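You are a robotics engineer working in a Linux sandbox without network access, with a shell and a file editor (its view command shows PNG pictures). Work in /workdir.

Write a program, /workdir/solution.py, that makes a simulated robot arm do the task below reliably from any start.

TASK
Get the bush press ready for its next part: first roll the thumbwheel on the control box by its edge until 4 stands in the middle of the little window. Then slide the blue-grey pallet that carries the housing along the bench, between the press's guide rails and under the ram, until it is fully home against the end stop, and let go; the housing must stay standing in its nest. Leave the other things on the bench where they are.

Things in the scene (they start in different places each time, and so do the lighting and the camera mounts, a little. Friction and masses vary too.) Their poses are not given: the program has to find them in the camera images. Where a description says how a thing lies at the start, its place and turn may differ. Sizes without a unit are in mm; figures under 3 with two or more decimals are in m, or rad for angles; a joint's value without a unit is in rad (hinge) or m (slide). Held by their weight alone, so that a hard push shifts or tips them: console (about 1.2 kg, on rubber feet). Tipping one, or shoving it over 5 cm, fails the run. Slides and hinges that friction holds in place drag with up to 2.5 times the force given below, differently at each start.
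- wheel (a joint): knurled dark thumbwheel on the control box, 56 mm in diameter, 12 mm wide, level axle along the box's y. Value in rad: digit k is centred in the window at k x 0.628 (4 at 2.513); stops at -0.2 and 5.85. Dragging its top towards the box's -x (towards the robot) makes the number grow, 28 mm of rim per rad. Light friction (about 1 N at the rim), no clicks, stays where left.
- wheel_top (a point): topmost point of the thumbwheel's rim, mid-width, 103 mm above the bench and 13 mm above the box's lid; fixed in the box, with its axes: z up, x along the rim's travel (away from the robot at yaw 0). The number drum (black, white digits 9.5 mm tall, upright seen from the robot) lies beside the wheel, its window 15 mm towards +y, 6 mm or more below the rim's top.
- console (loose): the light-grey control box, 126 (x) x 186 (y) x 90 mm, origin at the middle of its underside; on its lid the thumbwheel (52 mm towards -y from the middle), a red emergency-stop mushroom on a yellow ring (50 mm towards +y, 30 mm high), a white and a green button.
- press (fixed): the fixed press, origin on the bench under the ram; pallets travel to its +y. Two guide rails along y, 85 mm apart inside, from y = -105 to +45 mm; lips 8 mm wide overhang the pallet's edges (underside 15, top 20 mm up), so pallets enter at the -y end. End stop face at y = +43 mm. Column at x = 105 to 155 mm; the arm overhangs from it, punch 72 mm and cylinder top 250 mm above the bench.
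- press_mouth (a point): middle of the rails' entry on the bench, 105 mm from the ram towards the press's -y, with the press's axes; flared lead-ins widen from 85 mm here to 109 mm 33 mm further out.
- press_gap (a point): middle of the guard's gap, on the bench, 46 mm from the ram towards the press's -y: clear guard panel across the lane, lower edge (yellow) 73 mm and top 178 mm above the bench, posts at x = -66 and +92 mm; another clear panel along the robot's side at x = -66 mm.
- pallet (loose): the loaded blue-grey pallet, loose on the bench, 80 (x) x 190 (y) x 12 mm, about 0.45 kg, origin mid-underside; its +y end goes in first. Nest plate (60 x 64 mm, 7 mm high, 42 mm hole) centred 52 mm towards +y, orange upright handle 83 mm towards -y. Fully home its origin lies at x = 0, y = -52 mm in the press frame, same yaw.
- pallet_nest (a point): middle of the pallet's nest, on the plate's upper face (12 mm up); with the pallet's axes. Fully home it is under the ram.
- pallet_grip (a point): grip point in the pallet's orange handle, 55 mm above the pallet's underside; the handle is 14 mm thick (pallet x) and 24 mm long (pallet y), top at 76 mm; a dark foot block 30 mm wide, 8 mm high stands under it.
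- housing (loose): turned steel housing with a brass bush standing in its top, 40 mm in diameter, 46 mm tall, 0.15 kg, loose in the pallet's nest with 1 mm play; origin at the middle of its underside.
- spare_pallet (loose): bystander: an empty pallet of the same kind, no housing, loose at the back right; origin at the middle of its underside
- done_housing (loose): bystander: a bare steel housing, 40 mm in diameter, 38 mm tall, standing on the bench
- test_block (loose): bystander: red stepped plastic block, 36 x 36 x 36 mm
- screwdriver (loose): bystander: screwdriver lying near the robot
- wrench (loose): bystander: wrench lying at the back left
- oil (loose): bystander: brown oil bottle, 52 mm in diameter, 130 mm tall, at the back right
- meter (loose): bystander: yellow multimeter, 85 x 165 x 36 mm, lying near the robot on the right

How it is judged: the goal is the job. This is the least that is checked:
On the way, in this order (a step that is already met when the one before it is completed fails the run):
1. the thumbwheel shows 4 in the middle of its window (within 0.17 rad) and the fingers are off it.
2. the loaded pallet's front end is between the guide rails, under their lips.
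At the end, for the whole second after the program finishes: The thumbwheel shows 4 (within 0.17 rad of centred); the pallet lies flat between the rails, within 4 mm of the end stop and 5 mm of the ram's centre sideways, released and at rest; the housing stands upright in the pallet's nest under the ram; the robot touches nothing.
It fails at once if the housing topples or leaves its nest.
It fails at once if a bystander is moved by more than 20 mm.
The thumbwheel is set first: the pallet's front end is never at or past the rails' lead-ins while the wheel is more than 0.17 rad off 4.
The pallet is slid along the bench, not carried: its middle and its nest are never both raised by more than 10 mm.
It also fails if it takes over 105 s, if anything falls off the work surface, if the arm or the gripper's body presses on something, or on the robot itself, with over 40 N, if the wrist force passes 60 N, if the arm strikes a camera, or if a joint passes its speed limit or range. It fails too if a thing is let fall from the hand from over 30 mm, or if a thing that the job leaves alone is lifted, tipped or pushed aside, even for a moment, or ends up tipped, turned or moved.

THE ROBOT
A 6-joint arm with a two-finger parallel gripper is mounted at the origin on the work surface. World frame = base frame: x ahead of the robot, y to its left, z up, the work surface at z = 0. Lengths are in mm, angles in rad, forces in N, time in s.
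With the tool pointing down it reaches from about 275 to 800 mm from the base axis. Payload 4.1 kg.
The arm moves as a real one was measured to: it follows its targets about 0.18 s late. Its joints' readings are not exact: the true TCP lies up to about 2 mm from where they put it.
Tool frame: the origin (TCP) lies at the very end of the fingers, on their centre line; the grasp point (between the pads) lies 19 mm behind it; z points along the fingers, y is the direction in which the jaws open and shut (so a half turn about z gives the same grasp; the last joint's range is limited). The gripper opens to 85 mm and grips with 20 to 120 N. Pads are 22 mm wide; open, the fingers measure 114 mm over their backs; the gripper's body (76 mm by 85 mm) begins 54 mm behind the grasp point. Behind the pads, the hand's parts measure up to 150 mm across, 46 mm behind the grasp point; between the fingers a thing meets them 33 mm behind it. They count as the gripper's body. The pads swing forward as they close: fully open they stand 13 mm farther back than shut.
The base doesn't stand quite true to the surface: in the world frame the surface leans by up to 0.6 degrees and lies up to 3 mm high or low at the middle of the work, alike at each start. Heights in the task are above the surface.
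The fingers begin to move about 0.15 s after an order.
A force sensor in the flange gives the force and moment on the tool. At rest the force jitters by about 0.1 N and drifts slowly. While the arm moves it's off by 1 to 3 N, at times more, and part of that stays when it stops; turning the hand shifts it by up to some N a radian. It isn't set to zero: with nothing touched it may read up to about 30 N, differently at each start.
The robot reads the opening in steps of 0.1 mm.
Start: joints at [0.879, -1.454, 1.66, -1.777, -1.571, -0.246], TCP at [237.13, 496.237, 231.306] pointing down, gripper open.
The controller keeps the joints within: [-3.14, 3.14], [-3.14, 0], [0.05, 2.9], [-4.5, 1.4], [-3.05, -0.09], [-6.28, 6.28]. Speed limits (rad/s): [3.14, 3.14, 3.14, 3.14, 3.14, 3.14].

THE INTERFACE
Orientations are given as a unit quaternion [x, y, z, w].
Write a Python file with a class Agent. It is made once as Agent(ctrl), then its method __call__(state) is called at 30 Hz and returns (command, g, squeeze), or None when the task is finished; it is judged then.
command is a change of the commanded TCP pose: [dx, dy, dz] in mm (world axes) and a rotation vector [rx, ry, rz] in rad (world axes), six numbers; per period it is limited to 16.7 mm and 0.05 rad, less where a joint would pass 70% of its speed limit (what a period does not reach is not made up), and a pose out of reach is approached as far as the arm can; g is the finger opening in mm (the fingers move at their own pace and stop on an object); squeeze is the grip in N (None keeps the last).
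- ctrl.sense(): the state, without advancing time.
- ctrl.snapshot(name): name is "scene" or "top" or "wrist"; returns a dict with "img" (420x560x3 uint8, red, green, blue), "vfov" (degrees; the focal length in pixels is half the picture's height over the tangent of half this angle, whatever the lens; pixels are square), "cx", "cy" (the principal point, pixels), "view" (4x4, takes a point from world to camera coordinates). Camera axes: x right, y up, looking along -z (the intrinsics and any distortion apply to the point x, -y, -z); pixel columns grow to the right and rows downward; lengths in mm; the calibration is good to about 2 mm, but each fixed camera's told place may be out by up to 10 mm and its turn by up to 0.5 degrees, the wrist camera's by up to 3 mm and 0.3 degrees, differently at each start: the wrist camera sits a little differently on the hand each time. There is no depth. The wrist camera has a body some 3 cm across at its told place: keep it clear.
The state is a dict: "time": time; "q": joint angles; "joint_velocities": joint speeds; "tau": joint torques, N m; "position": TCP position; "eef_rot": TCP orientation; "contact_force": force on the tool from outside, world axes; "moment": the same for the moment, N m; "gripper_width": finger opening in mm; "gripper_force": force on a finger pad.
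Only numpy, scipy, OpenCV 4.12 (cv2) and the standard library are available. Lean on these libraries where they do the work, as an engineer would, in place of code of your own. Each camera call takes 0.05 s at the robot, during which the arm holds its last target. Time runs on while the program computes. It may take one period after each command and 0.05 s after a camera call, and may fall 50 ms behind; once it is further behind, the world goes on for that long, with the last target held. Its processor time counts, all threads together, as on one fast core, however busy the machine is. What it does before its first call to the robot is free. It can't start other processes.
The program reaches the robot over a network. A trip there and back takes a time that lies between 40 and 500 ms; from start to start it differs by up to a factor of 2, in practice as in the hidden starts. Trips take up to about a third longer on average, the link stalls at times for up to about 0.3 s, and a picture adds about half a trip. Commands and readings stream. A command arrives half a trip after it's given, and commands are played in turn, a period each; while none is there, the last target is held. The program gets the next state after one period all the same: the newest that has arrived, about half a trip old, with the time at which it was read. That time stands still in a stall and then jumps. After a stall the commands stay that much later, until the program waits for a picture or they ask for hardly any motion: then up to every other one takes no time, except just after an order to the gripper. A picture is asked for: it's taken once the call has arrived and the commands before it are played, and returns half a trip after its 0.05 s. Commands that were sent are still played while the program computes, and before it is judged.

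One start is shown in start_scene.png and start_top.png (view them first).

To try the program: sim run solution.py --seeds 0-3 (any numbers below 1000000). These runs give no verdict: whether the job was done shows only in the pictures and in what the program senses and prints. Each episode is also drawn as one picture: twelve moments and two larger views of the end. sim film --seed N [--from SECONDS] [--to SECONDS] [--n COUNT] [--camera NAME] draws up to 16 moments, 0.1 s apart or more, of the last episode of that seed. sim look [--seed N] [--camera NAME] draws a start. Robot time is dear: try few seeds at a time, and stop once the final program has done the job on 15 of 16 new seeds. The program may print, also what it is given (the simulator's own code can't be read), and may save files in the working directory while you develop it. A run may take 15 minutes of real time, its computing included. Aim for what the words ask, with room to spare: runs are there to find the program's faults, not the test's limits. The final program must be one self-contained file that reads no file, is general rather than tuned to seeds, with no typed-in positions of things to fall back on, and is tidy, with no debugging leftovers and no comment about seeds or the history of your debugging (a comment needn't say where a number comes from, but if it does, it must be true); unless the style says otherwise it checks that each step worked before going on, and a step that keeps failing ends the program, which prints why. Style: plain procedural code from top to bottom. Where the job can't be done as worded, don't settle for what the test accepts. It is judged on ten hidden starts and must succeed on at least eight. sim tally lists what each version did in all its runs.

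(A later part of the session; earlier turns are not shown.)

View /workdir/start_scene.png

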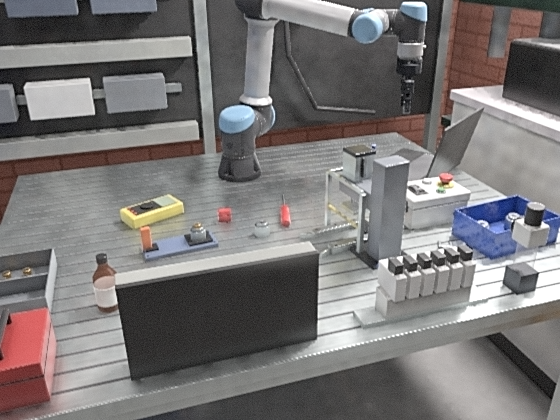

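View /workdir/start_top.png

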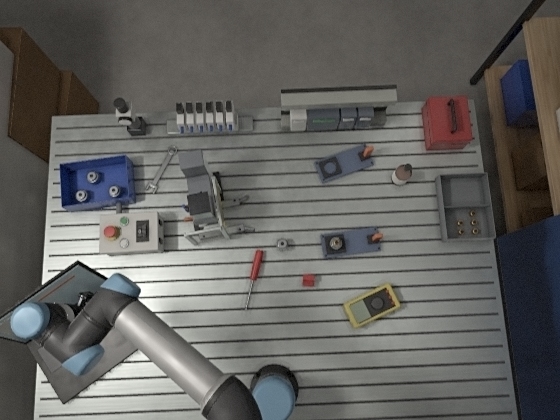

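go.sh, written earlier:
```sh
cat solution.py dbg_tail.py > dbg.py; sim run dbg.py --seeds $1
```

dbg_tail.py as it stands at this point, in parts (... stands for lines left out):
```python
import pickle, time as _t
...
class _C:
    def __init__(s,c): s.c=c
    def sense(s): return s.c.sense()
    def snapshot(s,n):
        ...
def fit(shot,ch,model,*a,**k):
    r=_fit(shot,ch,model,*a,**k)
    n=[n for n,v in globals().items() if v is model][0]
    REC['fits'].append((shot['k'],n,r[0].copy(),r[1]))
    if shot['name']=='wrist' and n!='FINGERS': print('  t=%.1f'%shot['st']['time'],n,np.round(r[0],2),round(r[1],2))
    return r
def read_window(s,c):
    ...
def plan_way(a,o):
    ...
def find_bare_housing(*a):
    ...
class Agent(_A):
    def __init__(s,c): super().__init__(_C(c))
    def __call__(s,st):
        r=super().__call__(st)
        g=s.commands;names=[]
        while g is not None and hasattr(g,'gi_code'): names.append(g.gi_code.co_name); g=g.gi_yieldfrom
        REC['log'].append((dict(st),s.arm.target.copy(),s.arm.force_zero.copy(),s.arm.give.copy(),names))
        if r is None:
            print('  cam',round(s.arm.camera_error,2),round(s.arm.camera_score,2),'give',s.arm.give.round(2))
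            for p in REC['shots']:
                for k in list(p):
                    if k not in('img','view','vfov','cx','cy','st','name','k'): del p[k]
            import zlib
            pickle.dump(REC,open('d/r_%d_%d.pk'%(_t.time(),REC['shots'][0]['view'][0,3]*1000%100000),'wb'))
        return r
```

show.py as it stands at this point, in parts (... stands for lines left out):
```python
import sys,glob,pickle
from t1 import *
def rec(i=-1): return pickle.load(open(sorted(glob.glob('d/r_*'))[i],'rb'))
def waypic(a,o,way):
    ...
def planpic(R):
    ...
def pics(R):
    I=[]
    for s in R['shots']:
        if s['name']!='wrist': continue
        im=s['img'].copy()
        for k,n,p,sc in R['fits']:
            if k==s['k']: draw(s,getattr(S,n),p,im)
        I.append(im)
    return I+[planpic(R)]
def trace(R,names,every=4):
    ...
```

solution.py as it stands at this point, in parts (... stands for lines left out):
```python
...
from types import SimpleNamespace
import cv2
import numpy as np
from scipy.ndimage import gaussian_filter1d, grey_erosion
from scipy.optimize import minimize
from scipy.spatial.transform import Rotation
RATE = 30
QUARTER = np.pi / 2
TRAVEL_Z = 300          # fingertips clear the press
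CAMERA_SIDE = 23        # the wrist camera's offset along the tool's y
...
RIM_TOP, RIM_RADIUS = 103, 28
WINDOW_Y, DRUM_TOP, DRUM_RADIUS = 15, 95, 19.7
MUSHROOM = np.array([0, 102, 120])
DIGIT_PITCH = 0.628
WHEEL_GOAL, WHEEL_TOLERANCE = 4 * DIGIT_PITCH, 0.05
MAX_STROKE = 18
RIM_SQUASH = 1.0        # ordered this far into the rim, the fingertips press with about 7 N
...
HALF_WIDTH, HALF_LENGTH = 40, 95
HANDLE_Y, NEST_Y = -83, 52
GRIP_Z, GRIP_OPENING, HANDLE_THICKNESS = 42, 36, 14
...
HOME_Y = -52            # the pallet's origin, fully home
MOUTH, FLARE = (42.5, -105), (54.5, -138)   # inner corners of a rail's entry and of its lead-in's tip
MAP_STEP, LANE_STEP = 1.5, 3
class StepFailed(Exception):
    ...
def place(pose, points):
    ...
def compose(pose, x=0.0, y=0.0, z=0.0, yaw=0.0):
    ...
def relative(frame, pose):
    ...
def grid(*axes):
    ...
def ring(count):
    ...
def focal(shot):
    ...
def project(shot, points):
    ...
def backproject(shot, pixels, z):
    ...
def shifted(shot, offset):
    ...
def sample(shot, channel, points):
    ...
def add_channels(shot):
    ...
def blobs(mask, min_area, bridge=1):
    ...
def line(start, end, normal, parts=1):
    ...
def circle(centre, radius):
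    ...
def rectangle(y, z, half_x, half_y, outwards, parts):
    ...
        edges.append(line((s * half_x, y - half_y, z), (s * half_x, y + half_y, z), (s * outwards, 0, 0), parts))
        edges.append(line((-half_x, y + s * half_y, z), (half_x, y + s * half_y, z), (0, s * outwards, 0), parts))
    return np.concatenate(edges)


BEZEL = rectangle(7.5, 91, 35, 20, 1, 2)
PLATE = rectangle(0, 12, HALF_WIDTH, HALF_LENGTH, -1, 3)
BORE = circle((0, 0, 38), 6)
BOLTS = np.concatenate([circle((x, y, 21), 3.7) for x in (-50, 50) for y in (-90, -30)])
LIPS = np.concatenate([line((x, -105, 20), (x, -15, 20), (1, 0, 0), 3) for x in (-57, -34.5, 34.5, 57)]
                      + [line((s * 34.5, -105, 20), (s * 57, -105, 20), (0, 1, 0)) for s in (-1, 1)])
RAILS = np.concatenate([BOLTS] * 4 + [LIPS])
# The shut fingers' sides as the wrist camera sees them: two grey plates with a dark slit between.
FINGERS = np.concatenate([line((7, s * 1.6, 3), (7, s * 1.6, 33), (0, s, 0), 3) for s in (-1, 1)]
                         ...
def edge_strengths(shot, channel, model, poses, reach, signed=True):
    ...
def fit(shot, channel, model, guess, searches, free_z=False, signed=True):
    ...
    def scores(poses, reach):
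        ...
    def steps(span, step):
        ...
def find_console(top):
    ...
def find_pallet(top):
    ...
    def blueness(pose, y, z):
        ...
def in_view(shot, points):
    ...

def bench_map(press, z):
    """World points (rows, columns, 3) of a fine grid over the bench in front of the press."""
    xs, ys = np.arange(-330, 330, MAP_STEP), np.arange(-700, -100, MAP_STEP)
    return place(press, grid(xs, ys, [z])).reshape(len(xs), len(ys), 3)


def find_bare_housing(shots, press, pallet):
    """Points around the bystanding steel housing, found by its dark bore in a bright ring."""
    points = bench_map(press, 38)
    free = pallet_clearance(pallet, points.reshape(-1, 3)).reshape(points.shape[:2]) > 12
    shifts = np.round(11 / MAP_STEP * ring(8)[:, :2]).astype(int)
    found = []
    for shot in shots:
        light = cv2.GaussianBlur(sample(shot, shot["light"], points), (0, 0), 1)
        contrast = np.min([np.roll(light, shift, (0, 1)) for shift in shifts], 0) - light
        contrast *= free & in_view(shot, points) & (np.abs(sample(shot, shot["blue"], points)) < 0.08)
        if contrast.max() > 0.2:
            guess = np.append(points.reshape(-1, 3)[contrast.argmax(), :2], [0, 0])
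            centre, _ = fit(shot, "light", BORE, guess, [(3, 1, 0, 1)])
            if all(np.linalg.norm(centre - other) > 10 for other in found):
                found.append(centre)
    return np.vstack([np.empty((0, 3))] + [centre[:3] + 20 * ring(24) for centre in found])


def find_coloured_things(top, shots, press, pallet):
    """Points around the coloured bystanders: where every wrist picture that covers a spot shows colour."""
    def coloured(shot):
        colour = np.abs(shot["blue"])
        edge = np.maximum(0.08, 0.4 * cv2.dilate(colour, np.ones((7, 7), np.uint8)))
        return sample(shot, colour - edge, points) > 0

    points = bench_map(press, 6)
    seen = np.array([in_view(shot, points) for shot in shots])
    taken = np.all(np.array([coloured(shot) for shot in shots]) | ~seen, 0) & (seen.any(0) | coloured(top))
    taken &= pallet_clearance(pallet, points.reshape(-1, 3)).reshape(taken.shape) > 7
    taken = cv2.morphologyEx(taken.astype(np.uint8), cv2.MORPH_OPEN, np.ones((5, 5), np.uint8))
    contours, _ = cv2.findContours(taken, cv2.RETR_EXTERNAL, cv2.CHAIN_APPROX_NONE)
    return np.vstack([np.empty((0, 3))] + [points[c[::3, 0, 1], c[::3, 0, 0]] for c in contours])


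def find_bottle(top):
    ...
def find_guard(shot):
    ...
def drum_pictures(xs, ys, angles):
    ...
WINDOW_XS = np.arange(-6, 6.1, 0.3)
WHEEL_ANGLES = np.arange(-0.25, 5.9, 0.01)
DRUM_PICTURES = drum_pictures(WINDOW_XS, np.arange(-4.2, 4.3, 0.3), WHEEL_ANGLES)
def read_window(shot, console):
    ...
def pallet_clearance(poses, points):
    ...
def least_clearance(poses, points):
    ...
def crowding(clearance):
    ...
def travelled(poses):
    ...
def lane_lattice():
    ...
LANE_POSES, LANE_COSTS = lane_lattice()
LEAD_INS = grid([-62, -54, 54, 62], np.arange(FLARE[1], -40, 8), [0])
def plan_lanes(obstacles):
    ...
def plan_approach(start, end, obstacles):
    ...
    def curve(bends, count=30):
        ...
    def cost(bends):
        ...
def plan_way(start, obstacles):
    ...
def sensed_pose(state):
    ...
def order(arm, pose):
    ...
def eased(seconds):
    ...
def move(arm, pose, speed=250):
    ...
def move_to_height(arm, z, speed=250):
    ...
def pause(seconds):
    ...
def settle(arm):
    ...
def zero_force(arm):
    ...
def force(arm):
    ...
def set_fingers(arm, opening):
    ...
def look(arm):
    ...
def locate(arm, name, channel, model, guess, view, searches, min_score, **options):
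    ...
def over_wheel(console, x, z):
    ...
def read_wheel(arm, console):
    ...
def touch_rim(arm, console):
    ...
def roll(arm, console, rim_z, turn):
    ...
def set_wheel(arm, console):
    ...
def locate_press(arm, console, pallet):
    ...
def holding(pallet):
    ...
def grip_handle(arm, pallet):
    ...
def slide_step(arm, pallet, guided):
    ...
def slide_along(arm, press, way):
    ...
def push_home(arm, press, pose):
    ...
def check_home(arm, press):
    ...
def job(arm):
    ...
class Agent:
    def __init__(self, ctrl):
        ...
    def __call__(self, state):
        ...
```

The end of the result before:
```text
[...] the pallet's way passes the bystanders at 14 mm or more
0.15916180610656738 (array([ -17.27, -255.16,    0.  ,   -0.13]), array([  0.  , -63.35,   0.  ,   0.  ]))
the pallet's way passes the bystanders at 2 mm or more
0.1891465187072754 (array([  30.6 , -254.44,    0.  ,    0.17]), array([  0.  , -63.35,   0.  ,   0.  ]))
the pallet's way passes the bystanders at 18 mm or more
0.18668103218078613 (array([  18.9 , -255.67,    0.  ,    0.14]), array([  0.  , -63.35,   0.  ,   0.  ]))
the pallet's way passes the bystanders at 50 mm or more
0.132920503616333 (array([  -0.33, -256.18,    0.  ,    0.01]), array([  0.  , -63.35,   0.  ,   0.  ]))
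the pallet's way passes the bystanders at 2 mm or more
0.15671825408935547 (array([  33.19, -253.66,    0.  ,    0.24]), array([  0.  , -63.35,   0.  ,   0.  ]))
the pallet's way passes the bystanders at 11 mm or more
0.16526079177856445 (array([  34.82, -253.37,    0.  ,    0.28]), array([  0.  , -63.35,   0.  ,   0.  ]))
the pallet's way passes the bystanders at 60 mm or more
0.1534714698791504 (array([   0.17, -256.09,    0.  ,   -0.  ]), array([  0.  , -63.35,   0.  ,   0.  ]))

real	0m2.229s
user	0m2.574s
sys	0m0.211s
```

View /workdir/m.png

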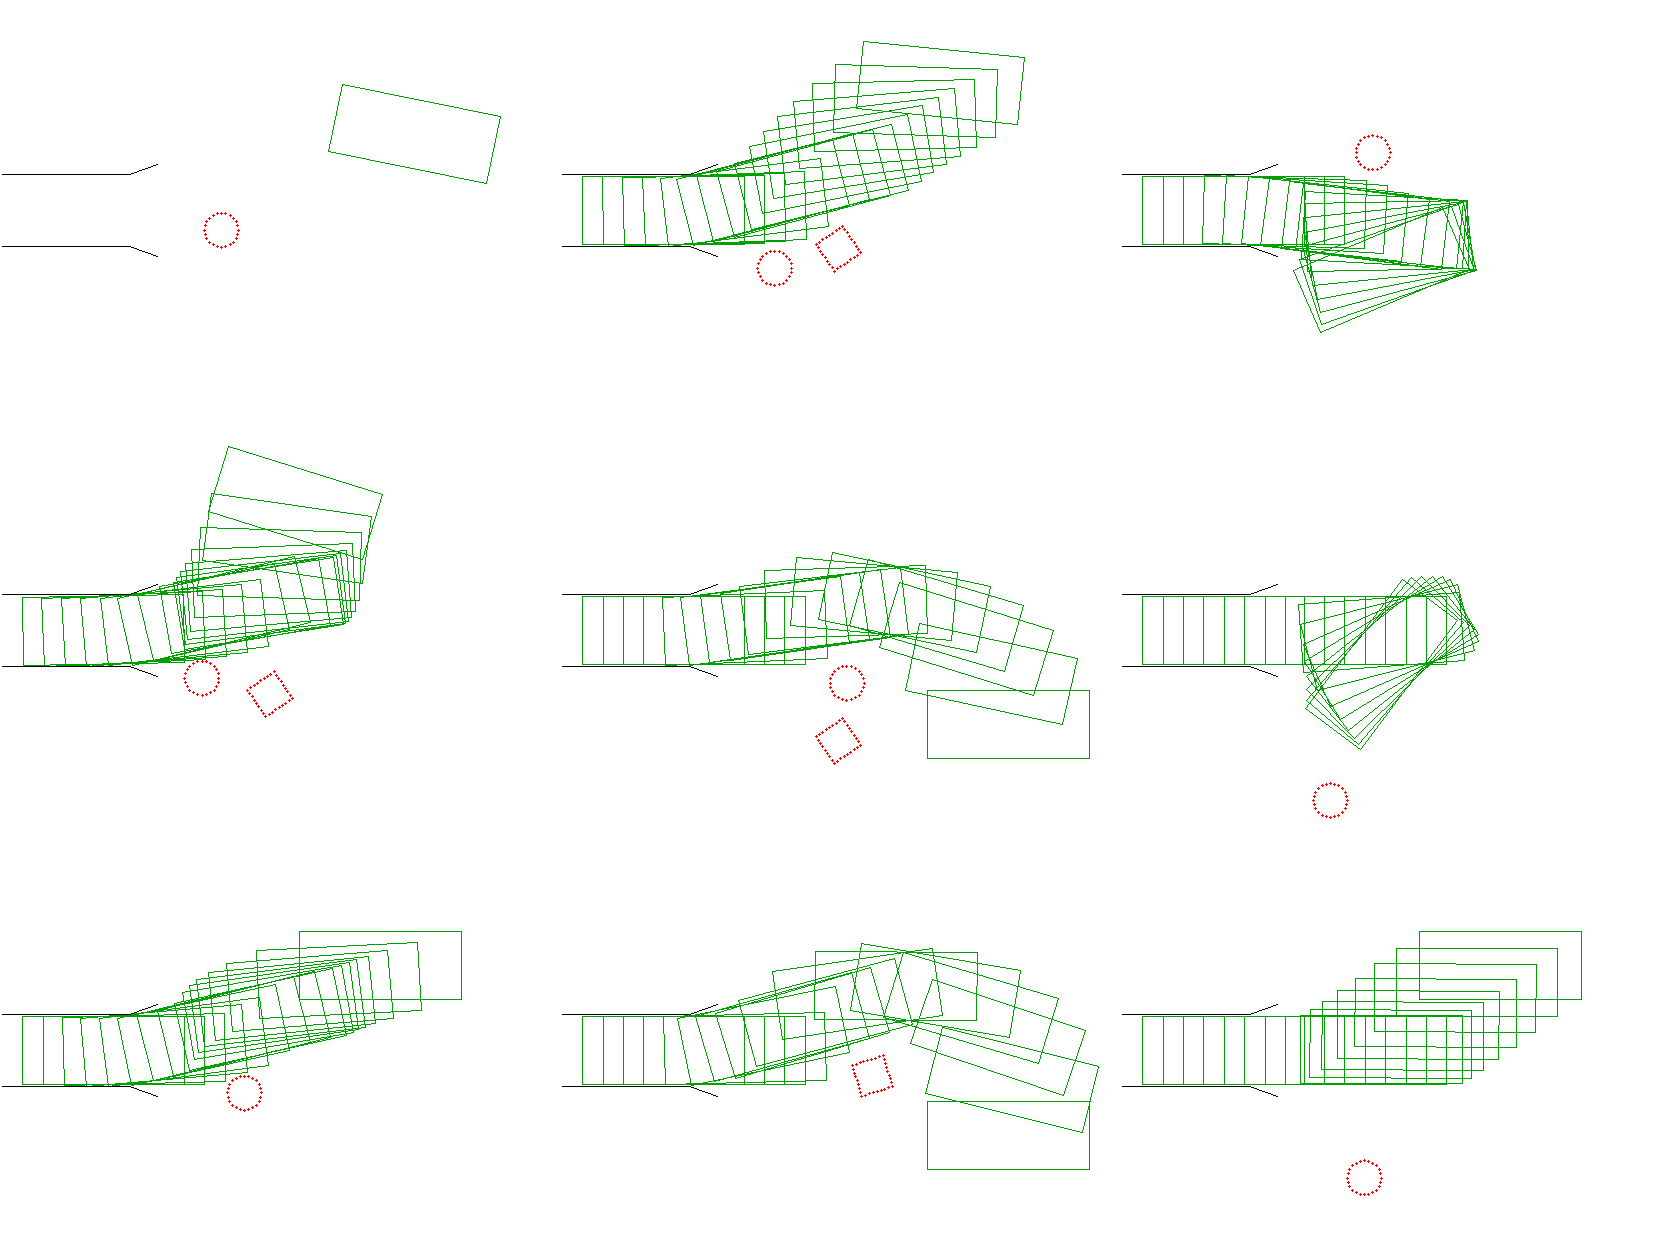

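```bash
cd /workdir; sh go.sh 1; python3 show.py -1 grip_handle,slide_along,push_home 7
```

View /workdir/m.png

```text
seed 1: ran (28.69 s, 1.3 s of it while the program computed)
  peaks (forces smoothed over 0.04 s; joint_speed as a share of its limit): {'wrist_N': 8.41, 'joint_speed': 0.46}
  printed:
      t=2.6 BEZEL [461.54 339.59   0.     0.1 ] 0.8
      t=3.5 BEZEL [461.43 339.16   0.     0.1 ] 0.76
        win [0.97 0.93 0.71]
    wheel reads 1.54
      t=14.4 BEZEL [461.41 339.04   0.     0.1 ] 0.75
        win [2.43 0.86 0.62]
    wheel reads 3.87
      t=17.3 BEZEL [461.47 339.15   0.     0.1 ] 0.75
        win [2.48 0.91 0.64]
    wheel reads 3.95
      t=23.9 RAILS [589.3   72.7   -0.11   0.18] 0.66
      t=26.8 PLATE [ 537.71 -338.06    0.     -0.43] 0.55
      t=25.5 BORE [ 864.81 -121.85    0.      0.  ] 0.51
      t=22.2 BORE [641.27 -34.86   0.     0.  ] 0.63
      t=26.8 BORE [ 684.41 -358.96    0.      0.  ] 0.6
      housing [array([ 235.98, -240.98]), array([  31.76, -115.16]), array([  15.83, -441.73])]
    Stopped: a bystander blocks the way into the rails, and it is not to be moved.
      cam 2.58 0.81 give [0. 0. 0.]
seed 1 drawn, picture: /workdir/pics/film_30_1.png
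1 run
```

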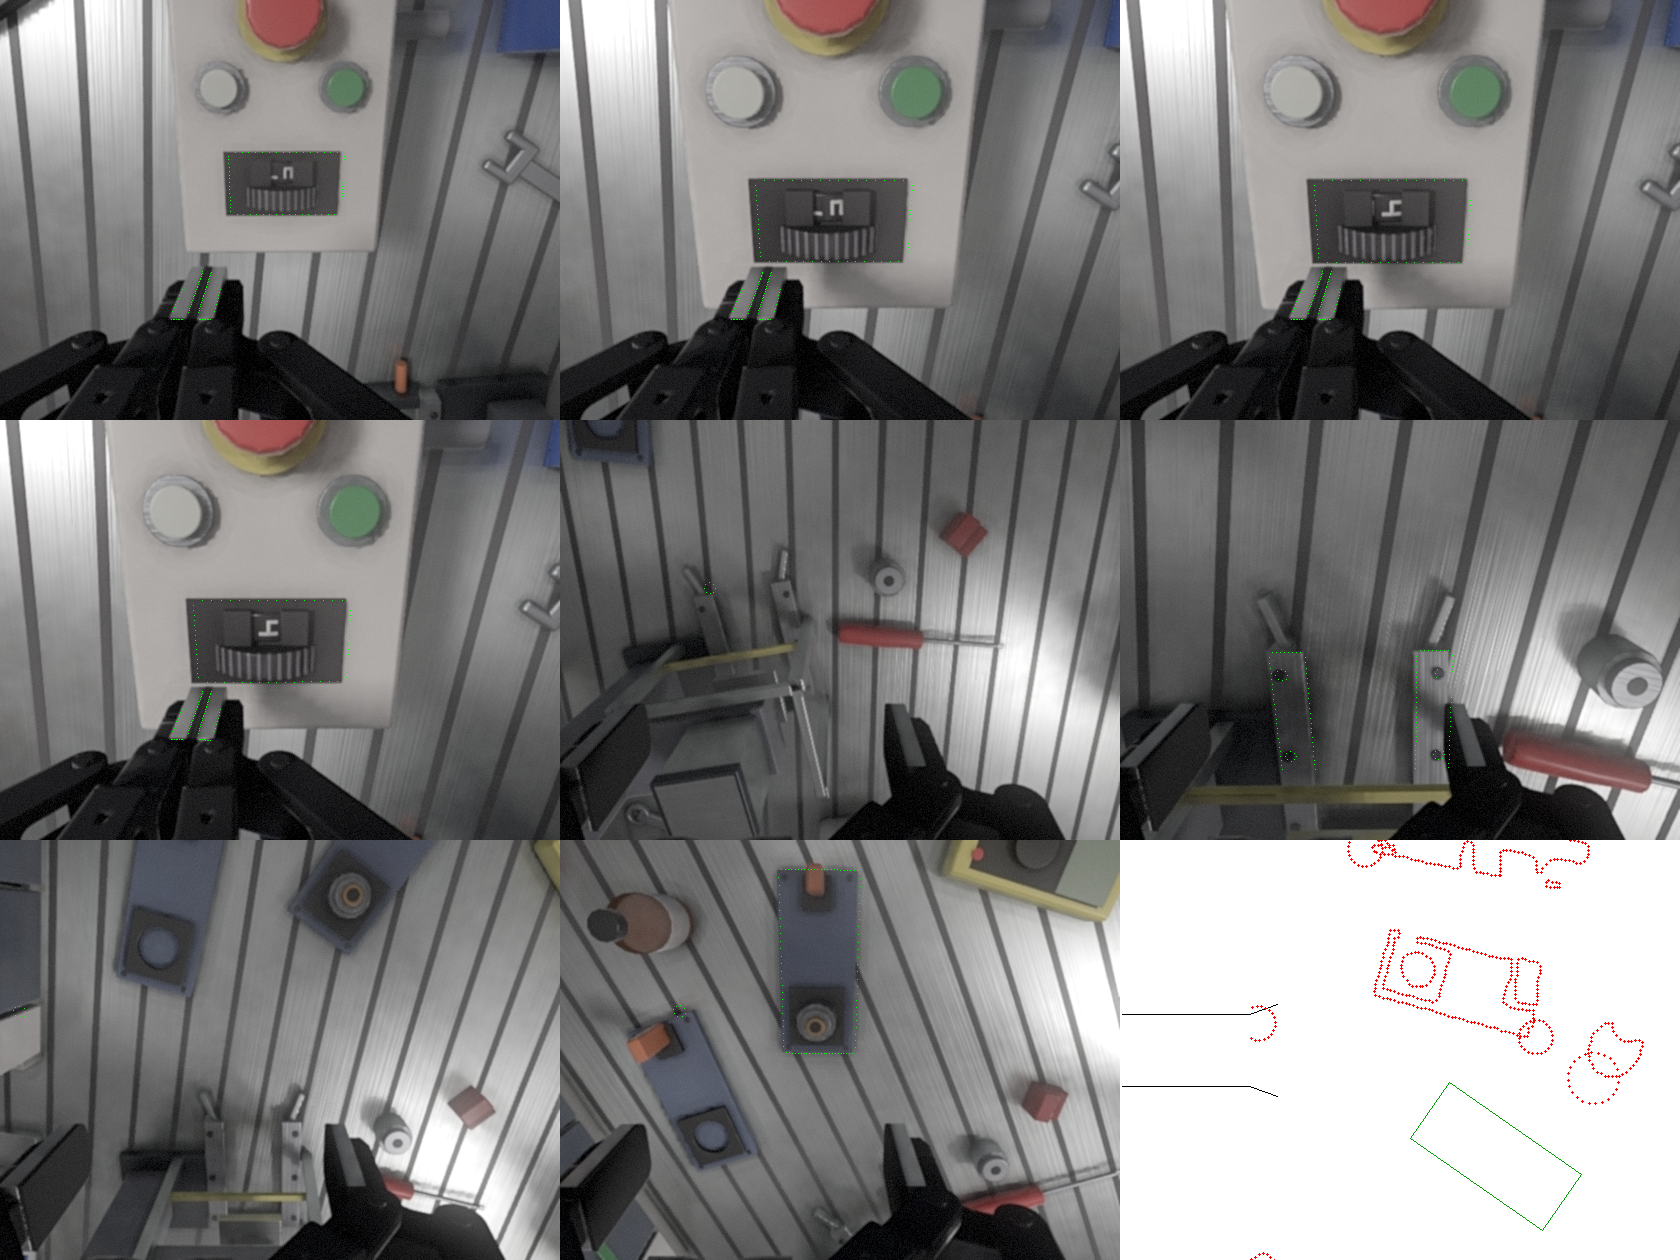

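```bash
cd /workdir; python3 - <<'E'
s=open('solution.py').read()
def cut(a,b,new):
    global s
    i=s.index(a); j=s.index(b,i); s=s[:i]+new+s[j:]
cut('def find_bare_housing','def find_coloured','''def find_bare_housing(shots, press, pallet):
    """Points around the bystanding steel housing, found by the dark bore in its flat top."""
    points = bench_map(press, 38)
    free = pallet_clearance(pallet, points.reshape(-1, 3)).reshape(points.shape[:2]) > 12
    radii = np.linalg.norm(grid(*[np.arange(-8, 9) * MAP_STEP] * 2), axis=1).reshape(17, 17)
    top_face = np.clip((radii - 4.5) / 3, 0, 1).astype(np.float32)
    best, best_match = np.empty((0, 3)), 0.8
    for shot in shots:
        match = np.pad(cv2.matchTemplate(sample(shot, shot["light"], points), top_face, cv2.TM_CCOEFF_NORMED), 8)
        match *= free & in_view(shot, points)
        guess = np.append(points.reshape(-1, 3)[match.argmax(), :2], [0, 0])
        centre, contrast = fit(shot, "light", BORE, guess, [(1, 1, 0, 1)])
        print('   ',match.max(),contrast,relative(press,centre))#DBG
        if match.max() > best_match and contrast > 0.4:
            best, best_match = centre[:3] + 20 * ring(24), match.max()
    return best


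''')
s=s.replace("np.arange(-700, -100, MAP_STEP)","np.arange(-700, -40, MAP_STEP)")
open('solution.py','w').write(s)
d=open('dbg_tail.py').read()
d=d.replace("    REC['fits'].append","    REC['shots'][shot['k']]['view2']=shot['view']\n    REC['fits'].append").replace("'st','name','k')","'st','name','k','view2')")
open('dbg_tail.py','w').write(d)
d=open('show.py').read()
d=d.replace("draw(s,getattr","draw({**s,'view':s.get('view2',s['view']) if n!='FINGERS' else s['view']},getattr")
open('show.py','w').write(d)
E
cat > t5.py <<'E'
from show import *
for i in [0,1]:
    R=rec(i);press=[f[2] for f in R['fits'] if f[1]=='RAILS'][0];press[2]=0;pal=[f[2] for f in R['fits'] if f[1]=='PLATE'][-1]
    S.find_bare_housing([S.add_channels(s) for s in R['shots'][-4:]],press,pal);print()
E
python3 t5.py
```

```text
    0.0 0.02135605551302433 [-330.56 -697.58    0.      0.17]
    0.92341524 0.7979859113693237 [ -23.84 -213.23    0.      0.17]
    0.8940749 0.8094138503074646 [ -23.91 -212.73    0.      0.17]
    0.6795653 0.5787253975868225 [ -64.17 -489.16    0.      0.17]

    0.90127873 0.7644584774971008 [-161.71  -88.01    0.     -0.18]
    0.819744 0.7558447122573853 [-163.32  -88.33    0.     -0.18]
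    0.60898554 0.6192520260810852 [  39.86 -130.08    0.     -0.18]
    0.6500275 0.5650578737258911 [  61.53 -452.39    0.     -0.18]
```

```bash
cd /workdir; sed -i 's/(radii - 4.5) \/ 3/(radii - 4.5) \/ 4/; s/circle((0, 0, 38), 6)/circle((0, 0, 38), 6.5)/; s/np.empty((0, 3)), 0.8$/np.empty((0, 3)), 0.77/' solution.py; python3 t5.py; sed -i '/#DBG/d' solution.py;  sh go.sh 1; python3 show.py -1 grip_handle,slide_along,push_home 7
```

View /workdir/m.png

```text
    0.0 0.05852543190121651 [-330.07 -698.11    0.      0.17]
    0.88949686 0.7644420862197876 [ -23.99 -212.95    0.      0.17]
    0.8468594 0.7152511477470398 [ -23.98 -212.71    0.      0.17]
    0.68928057 0.5389661192893982 [ -64.37 -489.02    0.      0.17]

    0.8683136 0.7332948446273804 [-161.84  -87.99    0.     -0.18]
    0.78179705 0.7181312441825867 [-163.34  -88.22    0.     -0.18]
    0.6121074 0.5895252227783203 [  39.41 -130.17    0.     -0.18]
    0.69109416 0.276695191860199 [  85.36 -483.87    0.     -0.18]

seed 1: ran (50.74 s, 1.31 s of it while the program computed)
  peaks (forces smoothed over 0.04 s; joint_speed as a share of its limit): {'wrist_N': 13.65, 'joint_speed': 0.46}
  printed:
      t=2.6 BEZEL [461.54 339.59   0.     0.1 ] 0.8
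      t=3.5 BEZEL [461.43 339.16   0.     0.1 ] 0.76
        win [0.97 0.93 0.71]
    wheel reads 1.54
      t=14.4 BEZEL [461.41 339.04   0.     0.1 ] 0.75
        win [2.43 0.86 0.62]
    wheel reads 3.87
      t=17.3 BEZEL [461.47 339.15   0.     0.1 ] 0.75
        win [2.48 0.91 0.64]
    wheel reads 3.95
      t=23.9 RAILS [589.3   72.7   -0.11   0.18] 0.66
      t=26.8 PLATE [ 537.71 -338.06    0.     -0.43] 0.55
      t=25.5 BORE [648.97 -48.57   0.     0.  ] 0.59
      t=22.2 BORE [443.36 -43.04   0.     0.  ] 0.73
      t=26.8 BORE [ 758.11 -386.69    0.      0.  ] 0.28
      housing [array([-164.39,  -87.57])]
    the pallet's way passes the bystanders at 23 mm or more
      t=49.3 RAILS [588.36  72.55   0.     0.18] 0.7
      t=49.3 PLATE [594.82  18.82   0.     0.2 ] 0.27
    the pallet lies -3.3 mm beside and 2.0 mm short of home
      cam 2.58 0.81 give [ 0.    0.   -0.07]
seed 1 drawn, picture: /workdir/pics/film_31_1.png
1 run
27.39 ['grip_handle', 'move'] [ 546.27 -334.65  278.83   -1.99] [-14.96   1.14  21.17] F [-2.08 -6.28 -0.29] M [ 0.02 -0.04  0.03] [0. 0. 0.] 85.0
27.62 ['grip_handle', 'move'] [ 523.01 -377.32  210.25   -2.  ] [-58.33   4.57  82.83] F [-3.19 -5.72  1.69] M [ 0.13 -0.09  0.02] [0. 0. 0.] 76.1
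27.86 ['grip_handle', 'move'] [ 504.52 -411.22  155.77   -2.  ] [-61.46   5.48  87.34] F [-2.55 -6.5   0.42] M [ 0.05 -0.05  0.02] [0. 0. 0.] 42.2
28.09 ['grip_handle', 'move'] [ 503.24 -413.57  130.55   -2.  ] [-19.04   2.13  48.47] F [-2.05 -5.78 -0.41] M [-0.08  0.    0.02] [0. 0. 0.] 36.0
28.32 ['grip_handle', 'move'] [ 503.24 -413.57   88.09   -2.  ] [-1.78  0.43 60.15] F [-1.12 -5.68  1.03] M [-0.02 -0.02  0.02] [0. 0. 0.] 36.0
28.56 ['grip_handle', 'zero_force', 'settle'] [ 503.24 -413.57   87.     -2.  ] [-0.02  0.22 18.51] F [-0.9  -5.48 -0.44] M [ 0.01 -0.04  0.03] [0. 0. 0.] 36.0
28.78 ['grip_handle', 'zero_force', 'settle'] [ 503.24 -413.57   87.     -2.  ] [-0.02 -0.06  1.67] F [-2.04 -5.81  0.09] M [ 0.01 -0.04  0.03] [0. 0. 0.] 36.0
29.01 ['grip_handle', 'zero_force'] [ 503.24 -413.57   87.     -2.  ] [ 0.01 -0.01  0.13] F [-2.14 -6.33  0.29] M [ 0.01 -0.04  0.03] [0. 0. 0.] 36.0
29.25 ['grip_handle'] [ 503.24 -413.57   85.95   -2.  ] [ 0.   -0.    1.05] F [ 0.05 -0.03  0.17] M [ 0.02 -0.04  0.02] [0. 0. 0.] 36.0
29.48 ['grip_handle'] [ 503.24 -413.57   77.11   -2.  ] [0.01 0.02 9.72] F [-0.02 -0.17  0.1 ] M [ 0.02 -0.04  0.02] [0. 0. 0.] 36.0
29.72 ['grip_handle'] [ 503.24 -413.57   63.48   -2.  ] [ 0.03  0.05 18.77] F [0.14 0.03 0.54] M [ 0.01 -0.03  0.02] [0. 0. 0.] 36.0
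29.96 ['grip_handle'] [ 503.24 -413.57   50.22   -2.  ] [ 0.03  0.05 20.32] F [-0.22  0.37 -0.07] M [ 0.02 -0.04  0.03] [0. 0. 0.] 36.0
30.18 ['grip_handle'] [ 503.24 -413.57   42.48   -2.  ] [ 0.03  0.05 14.9 ] F [ 0.08 -0.89 -0.45] M [ 0.01 -0.03  0.03] [0. 0. 0.] 36.0
30.43 ['grip_handle', 'zero_force', 'settle'] [ 503.24 -413.57   42.     -2.  ] [-0.   -0.03  4.07] F [ 0.08  0.97 -0.27] M [ 0.01 -0.04  0.02] [0. 0. 0.] 36.0
30.65 ['grip_handle', 'zero_force'] [ 503.24 -413.57   42.     -2.  ] [-0.   -0.03  0.39] F [-0.06  0.02  0.64] M [ 0.02 -0.04  0.02] [0. 0. 0.] 36.0
30.88 ['grip_handle', 'set_fingers'] [ 503.24 -413.57   42.     -2.  ] [0.   0.   0.03] F [-0.04  0.09  0.4 ] M [ 0.03 -0.04  0.03] [0. 0. 0.] 36.0
31.12 ['grip_handle', 'set_fingers'] [ 503.24 -413.57   42.     -2.  ] [ 0.  0. -0.] F [ 0.16 -0.15 -0.03] M [ 0.01 -0.04  0.02] [0. 0. 0.] 36.0
31.36 ['grip_handle', 'set_fingers'] [ 503.24 -413.57   42.     -2.  ] [0.04 0.06 0.12] F [ 1.01 -0.5   0.09] M [-0.15  0.15  0.09] [0. 0. 0.] 13.1
31.58 ['grip_handle', 'set_fingers'] [ 503.24 -413.57   42.     -2.  ] [0.04 0.05 0.12] F [0.04 0.23 1.55] M [0.1  0.11 0.06] [0. 0. 0.] 13.1
31.82 ['slide_along'] [ 503.24 -413.57   41.98   -2.  ] [0.05 0.05 0.14] F [0.14 0.13 1.52] M [0.1  0.1  0.06] [ 0.    0.   -0.02] 13.1
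32.04 ['slide_along'] [ 503.33 -413.46   41.94   -2.  ] [0.16 0.02 0.18] F [0.1  0.28 1.92] M [0.11 0.12 0.05] [ 0.    0.   -0.06] 13.1
32.29 ['slide_along'] [ 506.78 -409.08   41.91   -1.98] [ 5.53 -1.36  0.21] F [ 0.18 -0.19  2.4 ] M [0.13 0.22 0.04] [ 0.    0.   -0.09] 13.1
32.52 ['slide_along'] [ 516.32 -396.98   41.87   -1.95] [18.47 -5.42  0.23] F [ 2.36 -0.48  1.75] M [-0.25  0.37  0.04] [ 0.    0.   -0.13] 13.1
32.76 ['slide_along'] [ 526.65 -384.     41.84   -1.91] [23.33 -7.97  0.25] F [ 2.49 -1.42  2.49] M [-0.21  0.36  0.05] [ 0.    0.   -0.16] 13.1
32.99 ['slide_along'] [ 537.15 -370.95   41.81   -1.87] [23.79 -9.34  0.26] F [ 2.19 -1.92  2.51] M [-0.19  0.36  0.04] [ 0.    0.   -0.19] 13.1
33.22 ['slide_along'] [ 547.83 -357.84   41.78   -1.83] [ 24.14 -10.78   0.26] F [ 2.6  -1.14  2.51] M [-0.17  0.35  0.04] [ 0.    0.   -0.22] 13.1
33.45 ['slide_along'] [ 558.71 -344.69   41.75   -1.79] [ 23.82 -12.03   0.26] F [ 2.18 -0.4   2.43] M [-0.16  0.34  0.04] [ 0.    0.   -0.25] 13.1
33.68 ['slide_along'] [ 569.81 -331.52   41.72   -1.75] [ 23.42 -13.3    0.26] F [ 2.03 -1.05  2.69] M [-0.14  0.36  0.04] [ 0.    0.   -0.28] 13.1
33.92 ['slide_along'] [ 581.15 -318.34   41.69   -1.7 ] [ 22.93 -14.58   0.26] F [ 3.24 -2.05  2.73] M [-0.14  0.35  0.04] [ 0.    0.   -0.31] 13.1
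34.14 ['slide_along'] [ 592.55 -305.36   41.65   -1.66] [ 22.66 -16.04   0.28] F [ 3.13 -1.49  1.94] M [-0.13  0.34  0.04] [ 0.    0.   -0.35] 13.1
34.39 ['slide_along'] [ 603.07 -293.43   41.63   -1.63] [ 19.83 -15.3    0.28] F [ 3.04 -2.48  1.9 ] M [-0.13  0.34  0.03] [ 0.    0.   -0.37] 13.1
34.60 ['slide_along'] [ 611.92 -282.65   41.6    -1.59] [ 18.84 -14.92   0.29] F [ 2.97 -1.83  2.36] M [-0.1   0.34  0.03] [ 0.   0.  -0.4] 13.1
34.85 ['slide_along'] [ 618.08 -272.63   41.57   -1.56] [ 16.19 -11.08   0.3 ] F [ 3.35 -2.37  2.22] M [-0.11  0.33  0.03] [ 0.    0.   -0.43] 13.1
35.09 ['slide_along'] [ 620.41 -263.55   41.55   -1.54] [14.39 -5.72  0.32] F [ 3.43 -1.6   2.8 ] M [-0.12  0.29  0.01] [ 0.    0.   -0.45] 13.1
35.31 ['slide_along'] [ 620.07 -255.82   41.53   -1.54] [13.31 -1.23  0.35] F [ 3.67 -1.08  2.6 ] M [-0.16  0.2  -0.02] [ 0.    0.   -0.47] 13.1
35.56 ['slide_along'] [ 619.68 -248.79   41.51   -1.53] [11.33  0.2   0.37] F [ 3.93 -0.68  3.1 ] M [-0.18  0.15 -0.02] [ 0.    0.   -0.49] 13.1
35.78 ['slide_along'] [ 619.75 -241.84   41.5    -1.53] [11.19 -0.21  0.4 ] F [ 4.41 -1.07  3.82] M [-0.2   0.17 -0.03] [ 0.   0.  -0.5] 13.1
36.02 ['slide_along'] [ 620.42 -234.87   41.49   -1.52] [10.87 -1.2   0.42] F [ 3.89 -1.58  3.18] M [-0.2   0.19 -0.02] [ 0.    0.   -0.51] 13.1
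36.26 ['slide_along'] [ 620.9  -227.87   41.48   -1.51] [10.9  -1.32  0.44] F [ 3.43 -1.48  3.98] M [-0.2   0.2  -0.03] [ 0.    0.   -0.52] 13.1
36.46 ['slide_along'] [ 621.53 -220.87   41.48   -1.51] [11.91 -1.57  0.45] F [ 4.33 -1.45  4.41] M [-0.2   0.22 -0.01] [ 0.    0.   -0.52] 13.1
36.72 ['slide_along'] [ 622.03 -213.86   41.48   -1.5 ] [11.17 -1.47  0.45] F [ 4.21 -1.57  3.86] M [-0.22  0.24 -0.  ] [ 0.    0.   -0.52] 13.1
36.96 ['slide_along'] [ 622.91 -206.89   41.48   -1.49] [10.86 -1.83  0.46] F [ 3.73 -1.6   5.03] M [-0.21  0.24 -0.  ] [ 0.    0.   -0.52] 13.1
37.19 ['slide_along'] [ 624.69 -199.96   41.49   -1.47] [10.66 -3.16  0.47] F [ 3.71 -1.64  4.18] M [-0.2   0.24 -0.02] [ 0.    0.   -0.51] 13.1
37.42 ['slide_along'] [ 626.64 -193.03   41.49   -1.46] [10.75 -4.    0.47] F [ 3.27 -1.39  4.86] M [-0.19  0.25 -0.02] [ 0.    0.   -0.51] 13.1
37.66 ['slide_along'] [ 628.58 -186.07   41.5    -1.44] [10.46 -4.17  0.48] F [ 3.84 -2.03  4.28] M [-0.18  0.24 -0.02] [ 0.   0.  -0.5] 13.1
37.88 ['slide_along'] [ 630.47 -179.08   41.51   -1.42] [10.67 -4.41  0.47] F [ 4.19 -1.59  4.68] M [-0.18  0.23 -0.03] [ 0.    0.   -0.49] 13.1
38.12 ['slide_along'] [ 632.   -172.05   41.52   -1.4 ] [10.48 -4.11  0.47] F [ 3.87 -2.77  4.75] M [-0.19  0.22 -0.02] [ 0.    0.   -0.48] 13.1
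38.36 ['slide_along'] [ 632.41 -165.02   41.52   -1.39] [10.7  -2.9   0.48] F [ 4.51 -1.71  5.15] M [-0.19  0.21 -0.03] [ 0.    0.   -0.48] 13.1
38.59 ['slide_along'] [ 631.52 -158.08   41.53   -1.39] [10.95 -1.    0.49] F [ 4.12 -1.52  4.26] M [-0.19  0.17 -0.04] [ 0.    0.   -0.47] 13.1
38.82 ['slide_along'] [ 630.28 -151.19   41.54   -1.39] [11.27 -0.03  0.49] F [ 4.69 -1.57  5.07] M [-0.2   0.14 -0.04] [ 0.    0.   -0.46] 13.1
38.92 ['slide_along'] [ 629.02 -144.31   41.55   -1.39] [15.28  0.11  0.49] F [ 4.2  -1.98  4.24] M [-0.2   0.13 -0.04] [ 0.    0.   -0.45] 13.1
39.29 ['slide_along'] [ 627.76 -137.42   41.56   -1.39] [13.85  0.21  0.5 ] F [ 4.13 -1.79  4.28] M [-0.2   0.13 -0.04] [ 0.    0.   -0.44] 13.1
39.52 ['slide_along'] [ 626.5  -130.54   41.57   -1.39] [16.76  0.2   0.5 ] F [ 4.16 -1.66  4.66] M [-0.22  0.16 -0.04] [ 0.    0.   -0.43] 13.1
39.76 ['slide_along'] [ 625.24 -123.65   41.58   -1.39] [17.03  0.22  0.5 ] F [ 4.02 -1.67  5.51] M [-0.21  0.16 -0.03] [ 0.    0.   -0.42] 13.1
39.99 ['slide_along'] [ 623.98 -116.76   41.6    -1.39] [17.05  0.23  0.52] F [ 4.86 -1.88  5.18] M [-0.23  0.18 -0.04] [ 0.   0.  -0.4] 13.1
40.22 ['slide_along'] [ 622.72 -109.88   41.62   -1.39] [17.31  0.24  0.52] F [ 3.8  -1.57  5.22] M [-0.23  0.18 -0.04] [ 0.    0.   -0.38] 13.1
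40.46 ['slide_along'] [ 621.46 -102.99   41.64   -1.39] [17.06  0.25  0.51] F [ 4.93 -1.42  5.46] M [-0.23  0.18 -0.03] [ 0.    0.   -0.36] 13.1
40.69 ['slide_along'] [620.2  -96.11  41.66  -1.39] [17.06  0.26  0.52] F [ 4.62 -1.98  5.12] M [-0.23  0.18 -0.03] [ 0.    0.   -0.34] 13.1
40.90 ['slide_along'] [618.94 -89.22  41.68  -1.39] [17.81  0.27  0.52] F [ 3.99 -1.33  5.44] M [-0.23  0.17 -0.03] [ 0.    0.   -0.32] 13.1
41.15 ['slide_along'] [617.68 -82.34  41.71  -1.39] [17.31  0.27  0.51] F [ 4.55 -1.48  5.86] M [-0.23  0.18 -0.03] [ 0.    0.   -0.29] 13.1
41.39 ['slide_along'] [616.44 -75.55  41.74  -1.39] [16.95  0.27  0.5 ] F [ 4.39 -1.93  5.89] M [-0.23  0.19 -0.04] [ 0.    0.   -0.26] 13.1
41.61 ['slide_along'] [615.7  -71.55  41.78  -1.39] [14.52  0.28  0.49] F [ 4.62 -1.6   5.63] M [-0.22  0.19 -0.03] [ 0.    0.   -0.22] 13.1
41.85 ['slide_along'] [615.65 -71.26  41.8   -1.39] [7.59 0.29 0.49] F [ 4.5  -1.82  5.51] M [-0.21  0.18 -0.03] [ 0.   0.  -0.2] 13.1
42.09 ['push_home'] [615.61 -71.06  41.83  -1.39] [2.19 0.28 0.48] F [ 4.09 -1.85  5.5 ] M [-0.18  0.17 -0.04] [ 0.    0.   -0.17] 13.1
42.33 ['push_home'] [615.49 -70.38  41.85  -1.39] [1.37 0.26 0.47] F [ 4.34 -1.47  4.74] M [-0.19  0.13 -0.04] [ 0.    0.   -0.15] 13.1
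42.56 ['push_home'] [615.36 -69.69  41.87  -1.39] [1.38 0.25 0.47] F [ 4.41 -1.98  4.78] M [-0.17  0.11 -0.04] [ 0.    0.   -0.13] 13.1
42.79 ['push_home'] [615.23 -69.    41.88  -1.39] [1.4  0.24 0.46] F [ 4.46 -1.97  4.22] M [-0.17  0.12 -0.04] [ 0.    0.   -0.12] 13.1
43.02 ['push_home'] [615.11 -68.31  41.88  -1.39] [1.39 0.23 0.45] F [ 4.4  -2.32  4.59] M [-0.17  0.11 -0.05] [ 0.    0.   -0.12] 13.1
43.25 ['push_home'] [614.98 -67.62  41.89  -1.39] [1.42 0.24 0.45] F [ 3.9  -1.88  4.3 ] M [-0.16  0.11 -0.04] [ 0.    0.   -0.11] 13.1
43.48 ['push_home'] [614.86 -66.93  41.9   -1.39] [1.44 0.23 0.45] F [ 4.09 -1.65  4.64] M [-0.17  0.1  -0.04] [ 0.   0.  -0.1] 13.1
43.73 ['push_home'] [614.73 -66.24  41.9   -1.39] [1.38 0.23 0.45] F [ 4.59 -1.61  3.88] M [-0.16  0.1  -0.04] [ 0.   0.  -0.1] 13.1
43.95 ['push_home'] [614.6  -65.56  41.91  -1.39] [1.4  0.23 0.44] F [ 4.84 -1.16  4.24] M [-0.17  0.1  -0.04] [ 0.    0.   -0.09] 13.1
44.18 ['push_home'] [614.48 -64.87  41.91  -1.39] [1.4  0.23 0.44] F [ 4.16 -1.84  4.55] M [-0.16  0.11 -0.04] [ 0.    0.   -0.09] 13.1
44.42 ['push_home'] [614.35 -64.18  41.92  -1.39] [1.4  0.23 0.44] F [ 4.11 -1.69  4.26] M [-0.15  0.11 -0.04] [ 0.    0.   -0.08] 13.1
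44.65 ['push_home'] [614.23 -63.49  41.92  -1.39] [1.4  0.23 0.44] F [ 4.36 -1.44  4.09] M [-0.15  0.1  -0.04] [ 0.    0.   -0.08] 13.1
44.89 ['push_home'] [614.1  -62.8   41.92  -1.39] [1.38 0.22 0.45] F [ 4.87 -1.33  3.96] M [-0.16  0.1  -0.04] [ 0.    0.   -0.08] 13.1
45.12 ['push_home'] [613.97 -62.11  41.92  -1.39] [1.38 0.22 0.44] F [ 4.31 -1.67  4.01] M [-0.15  0.11 -0.04] [ 0.    0.   -0.08] 13.1
45.36 ['push_home'] [613.85 -61.42  41.93  -1.39] [1.4  0.22 0.43] F [ 4.3  -1.41  4.43] M [-0.16  0.11 -0.03] [ 0.    0.   -0.07] 13.1
45.58 ['push_home'] [613.72 -60.74  41.93  -1.39] [1.38 0.22 0.43] F [ 4.7  -1.67  4.28] M [-0.16  0.11 -0.04] [ 0.    0.   -0.07] 13.1
45.81 ['push_home'] [613.6  -60.05  41.94  -1.39] [1.41 0.23 0.43] F [ 4.55 -1.75  4.33] M [-0.16  0.11 -0.03] [ 0.    0.   -0.06] 13.1
46.06 ['push_home'] [613.47 -59.36  41.94  -1.39] [1.37 0.22 0.43] F [ 4.3  -1.87  4.4 ] M [-0.15  0.11 -0.04] [ 0.    0.   -0.06] 13.1
46.29 ['push_home'] [613.34 -58.67  41.94  -1.39] [1.37 0.23 0.43] F [ 4.32 -1.83  4.28] M [-0.16  0.11 -0.04] [ 0.    0.   -0.06] 13.1
46.52 ['push_home'] [613.22 -57.98  41.94  -1.39] [1.56 0.21 0.44] F [ 6.75 -1.71  3.74] M [-0.72  0.   -0.04] [ 0.    0.   -0.06] 13.1
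46.74 ['push_home', 'move'] [613.14 -57.54  41.93  -1.39] [1.88 0.08 0.47] F [11.44 -2.74  2.93] M [-1.85  0.02 -0.05] [ 0.    0.   -0.07] 13.1
46.99 ['push_home', 'set_fingers'] [613.48 -59.39  41.93  -1.39] [-0.15  0.06  0.62] F [15.38 -3.11  3.72] M [-2.84  0.05 -0.02] [ 0.    0.   -0.07] 13.1
47.23 ['push_home', 'set_fingers'] [613.48 -59.39  41.93  -1.39] [0.21 0.07 0.43] F [ 5.63 -3.95  5.5 ] M [-0.55  0.5  -0.06] [ 0.    0.   -0.07] 13.1
47.45 ['push_home', 'set_fingers'] [613.48 -59.39  41.93  -1.39] [-0.03 -0.    0.01] F [ 2.01 -1.98 -0.2 ] M [ 0.03  0.01 -0.04] [ 0.    0.   -0.07] 35.8
47.68 ['push_home', 'set_fingers'] [613.48 -59.39  41.93  -1.39] [-0.   -0.01 -0.01] F [ 1.83 -1.81 -0.15] M [ 0.03  0.01 -0.05] [ 0.    0.   -0.07] 36.0
47.92 ['push_home', 'move_to_height', 'move'] [613.48 -59.39  49.01  -1.39] [ 0.01 -0.   -7.08] F [ 2.11 -1.86 -0.07] M [ 0.03  0.   -0.05] [ 0.    0.   -0.07] 36.0
48.16 ['push_home', 'move_to_height', 'move'] [613.48 -59.39  81.05  -1.39] [ -0.04  -0.12 -36.91] F [ 2.34 -1.68 -1.33] M [ 0.04  0.   -0.05] [ 0.    0.   -0.07] 36.0
48.38 ['push_home', 'move_to_height', 'move'] [613.48 -59.39 108.09  -1.39] [  0.02   0.   -45.11] F [ 1.44 -2.04 -1.47] M [ 0.04  0.01 -0.04] [ 0.    0.   -0.07] 36.0
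```

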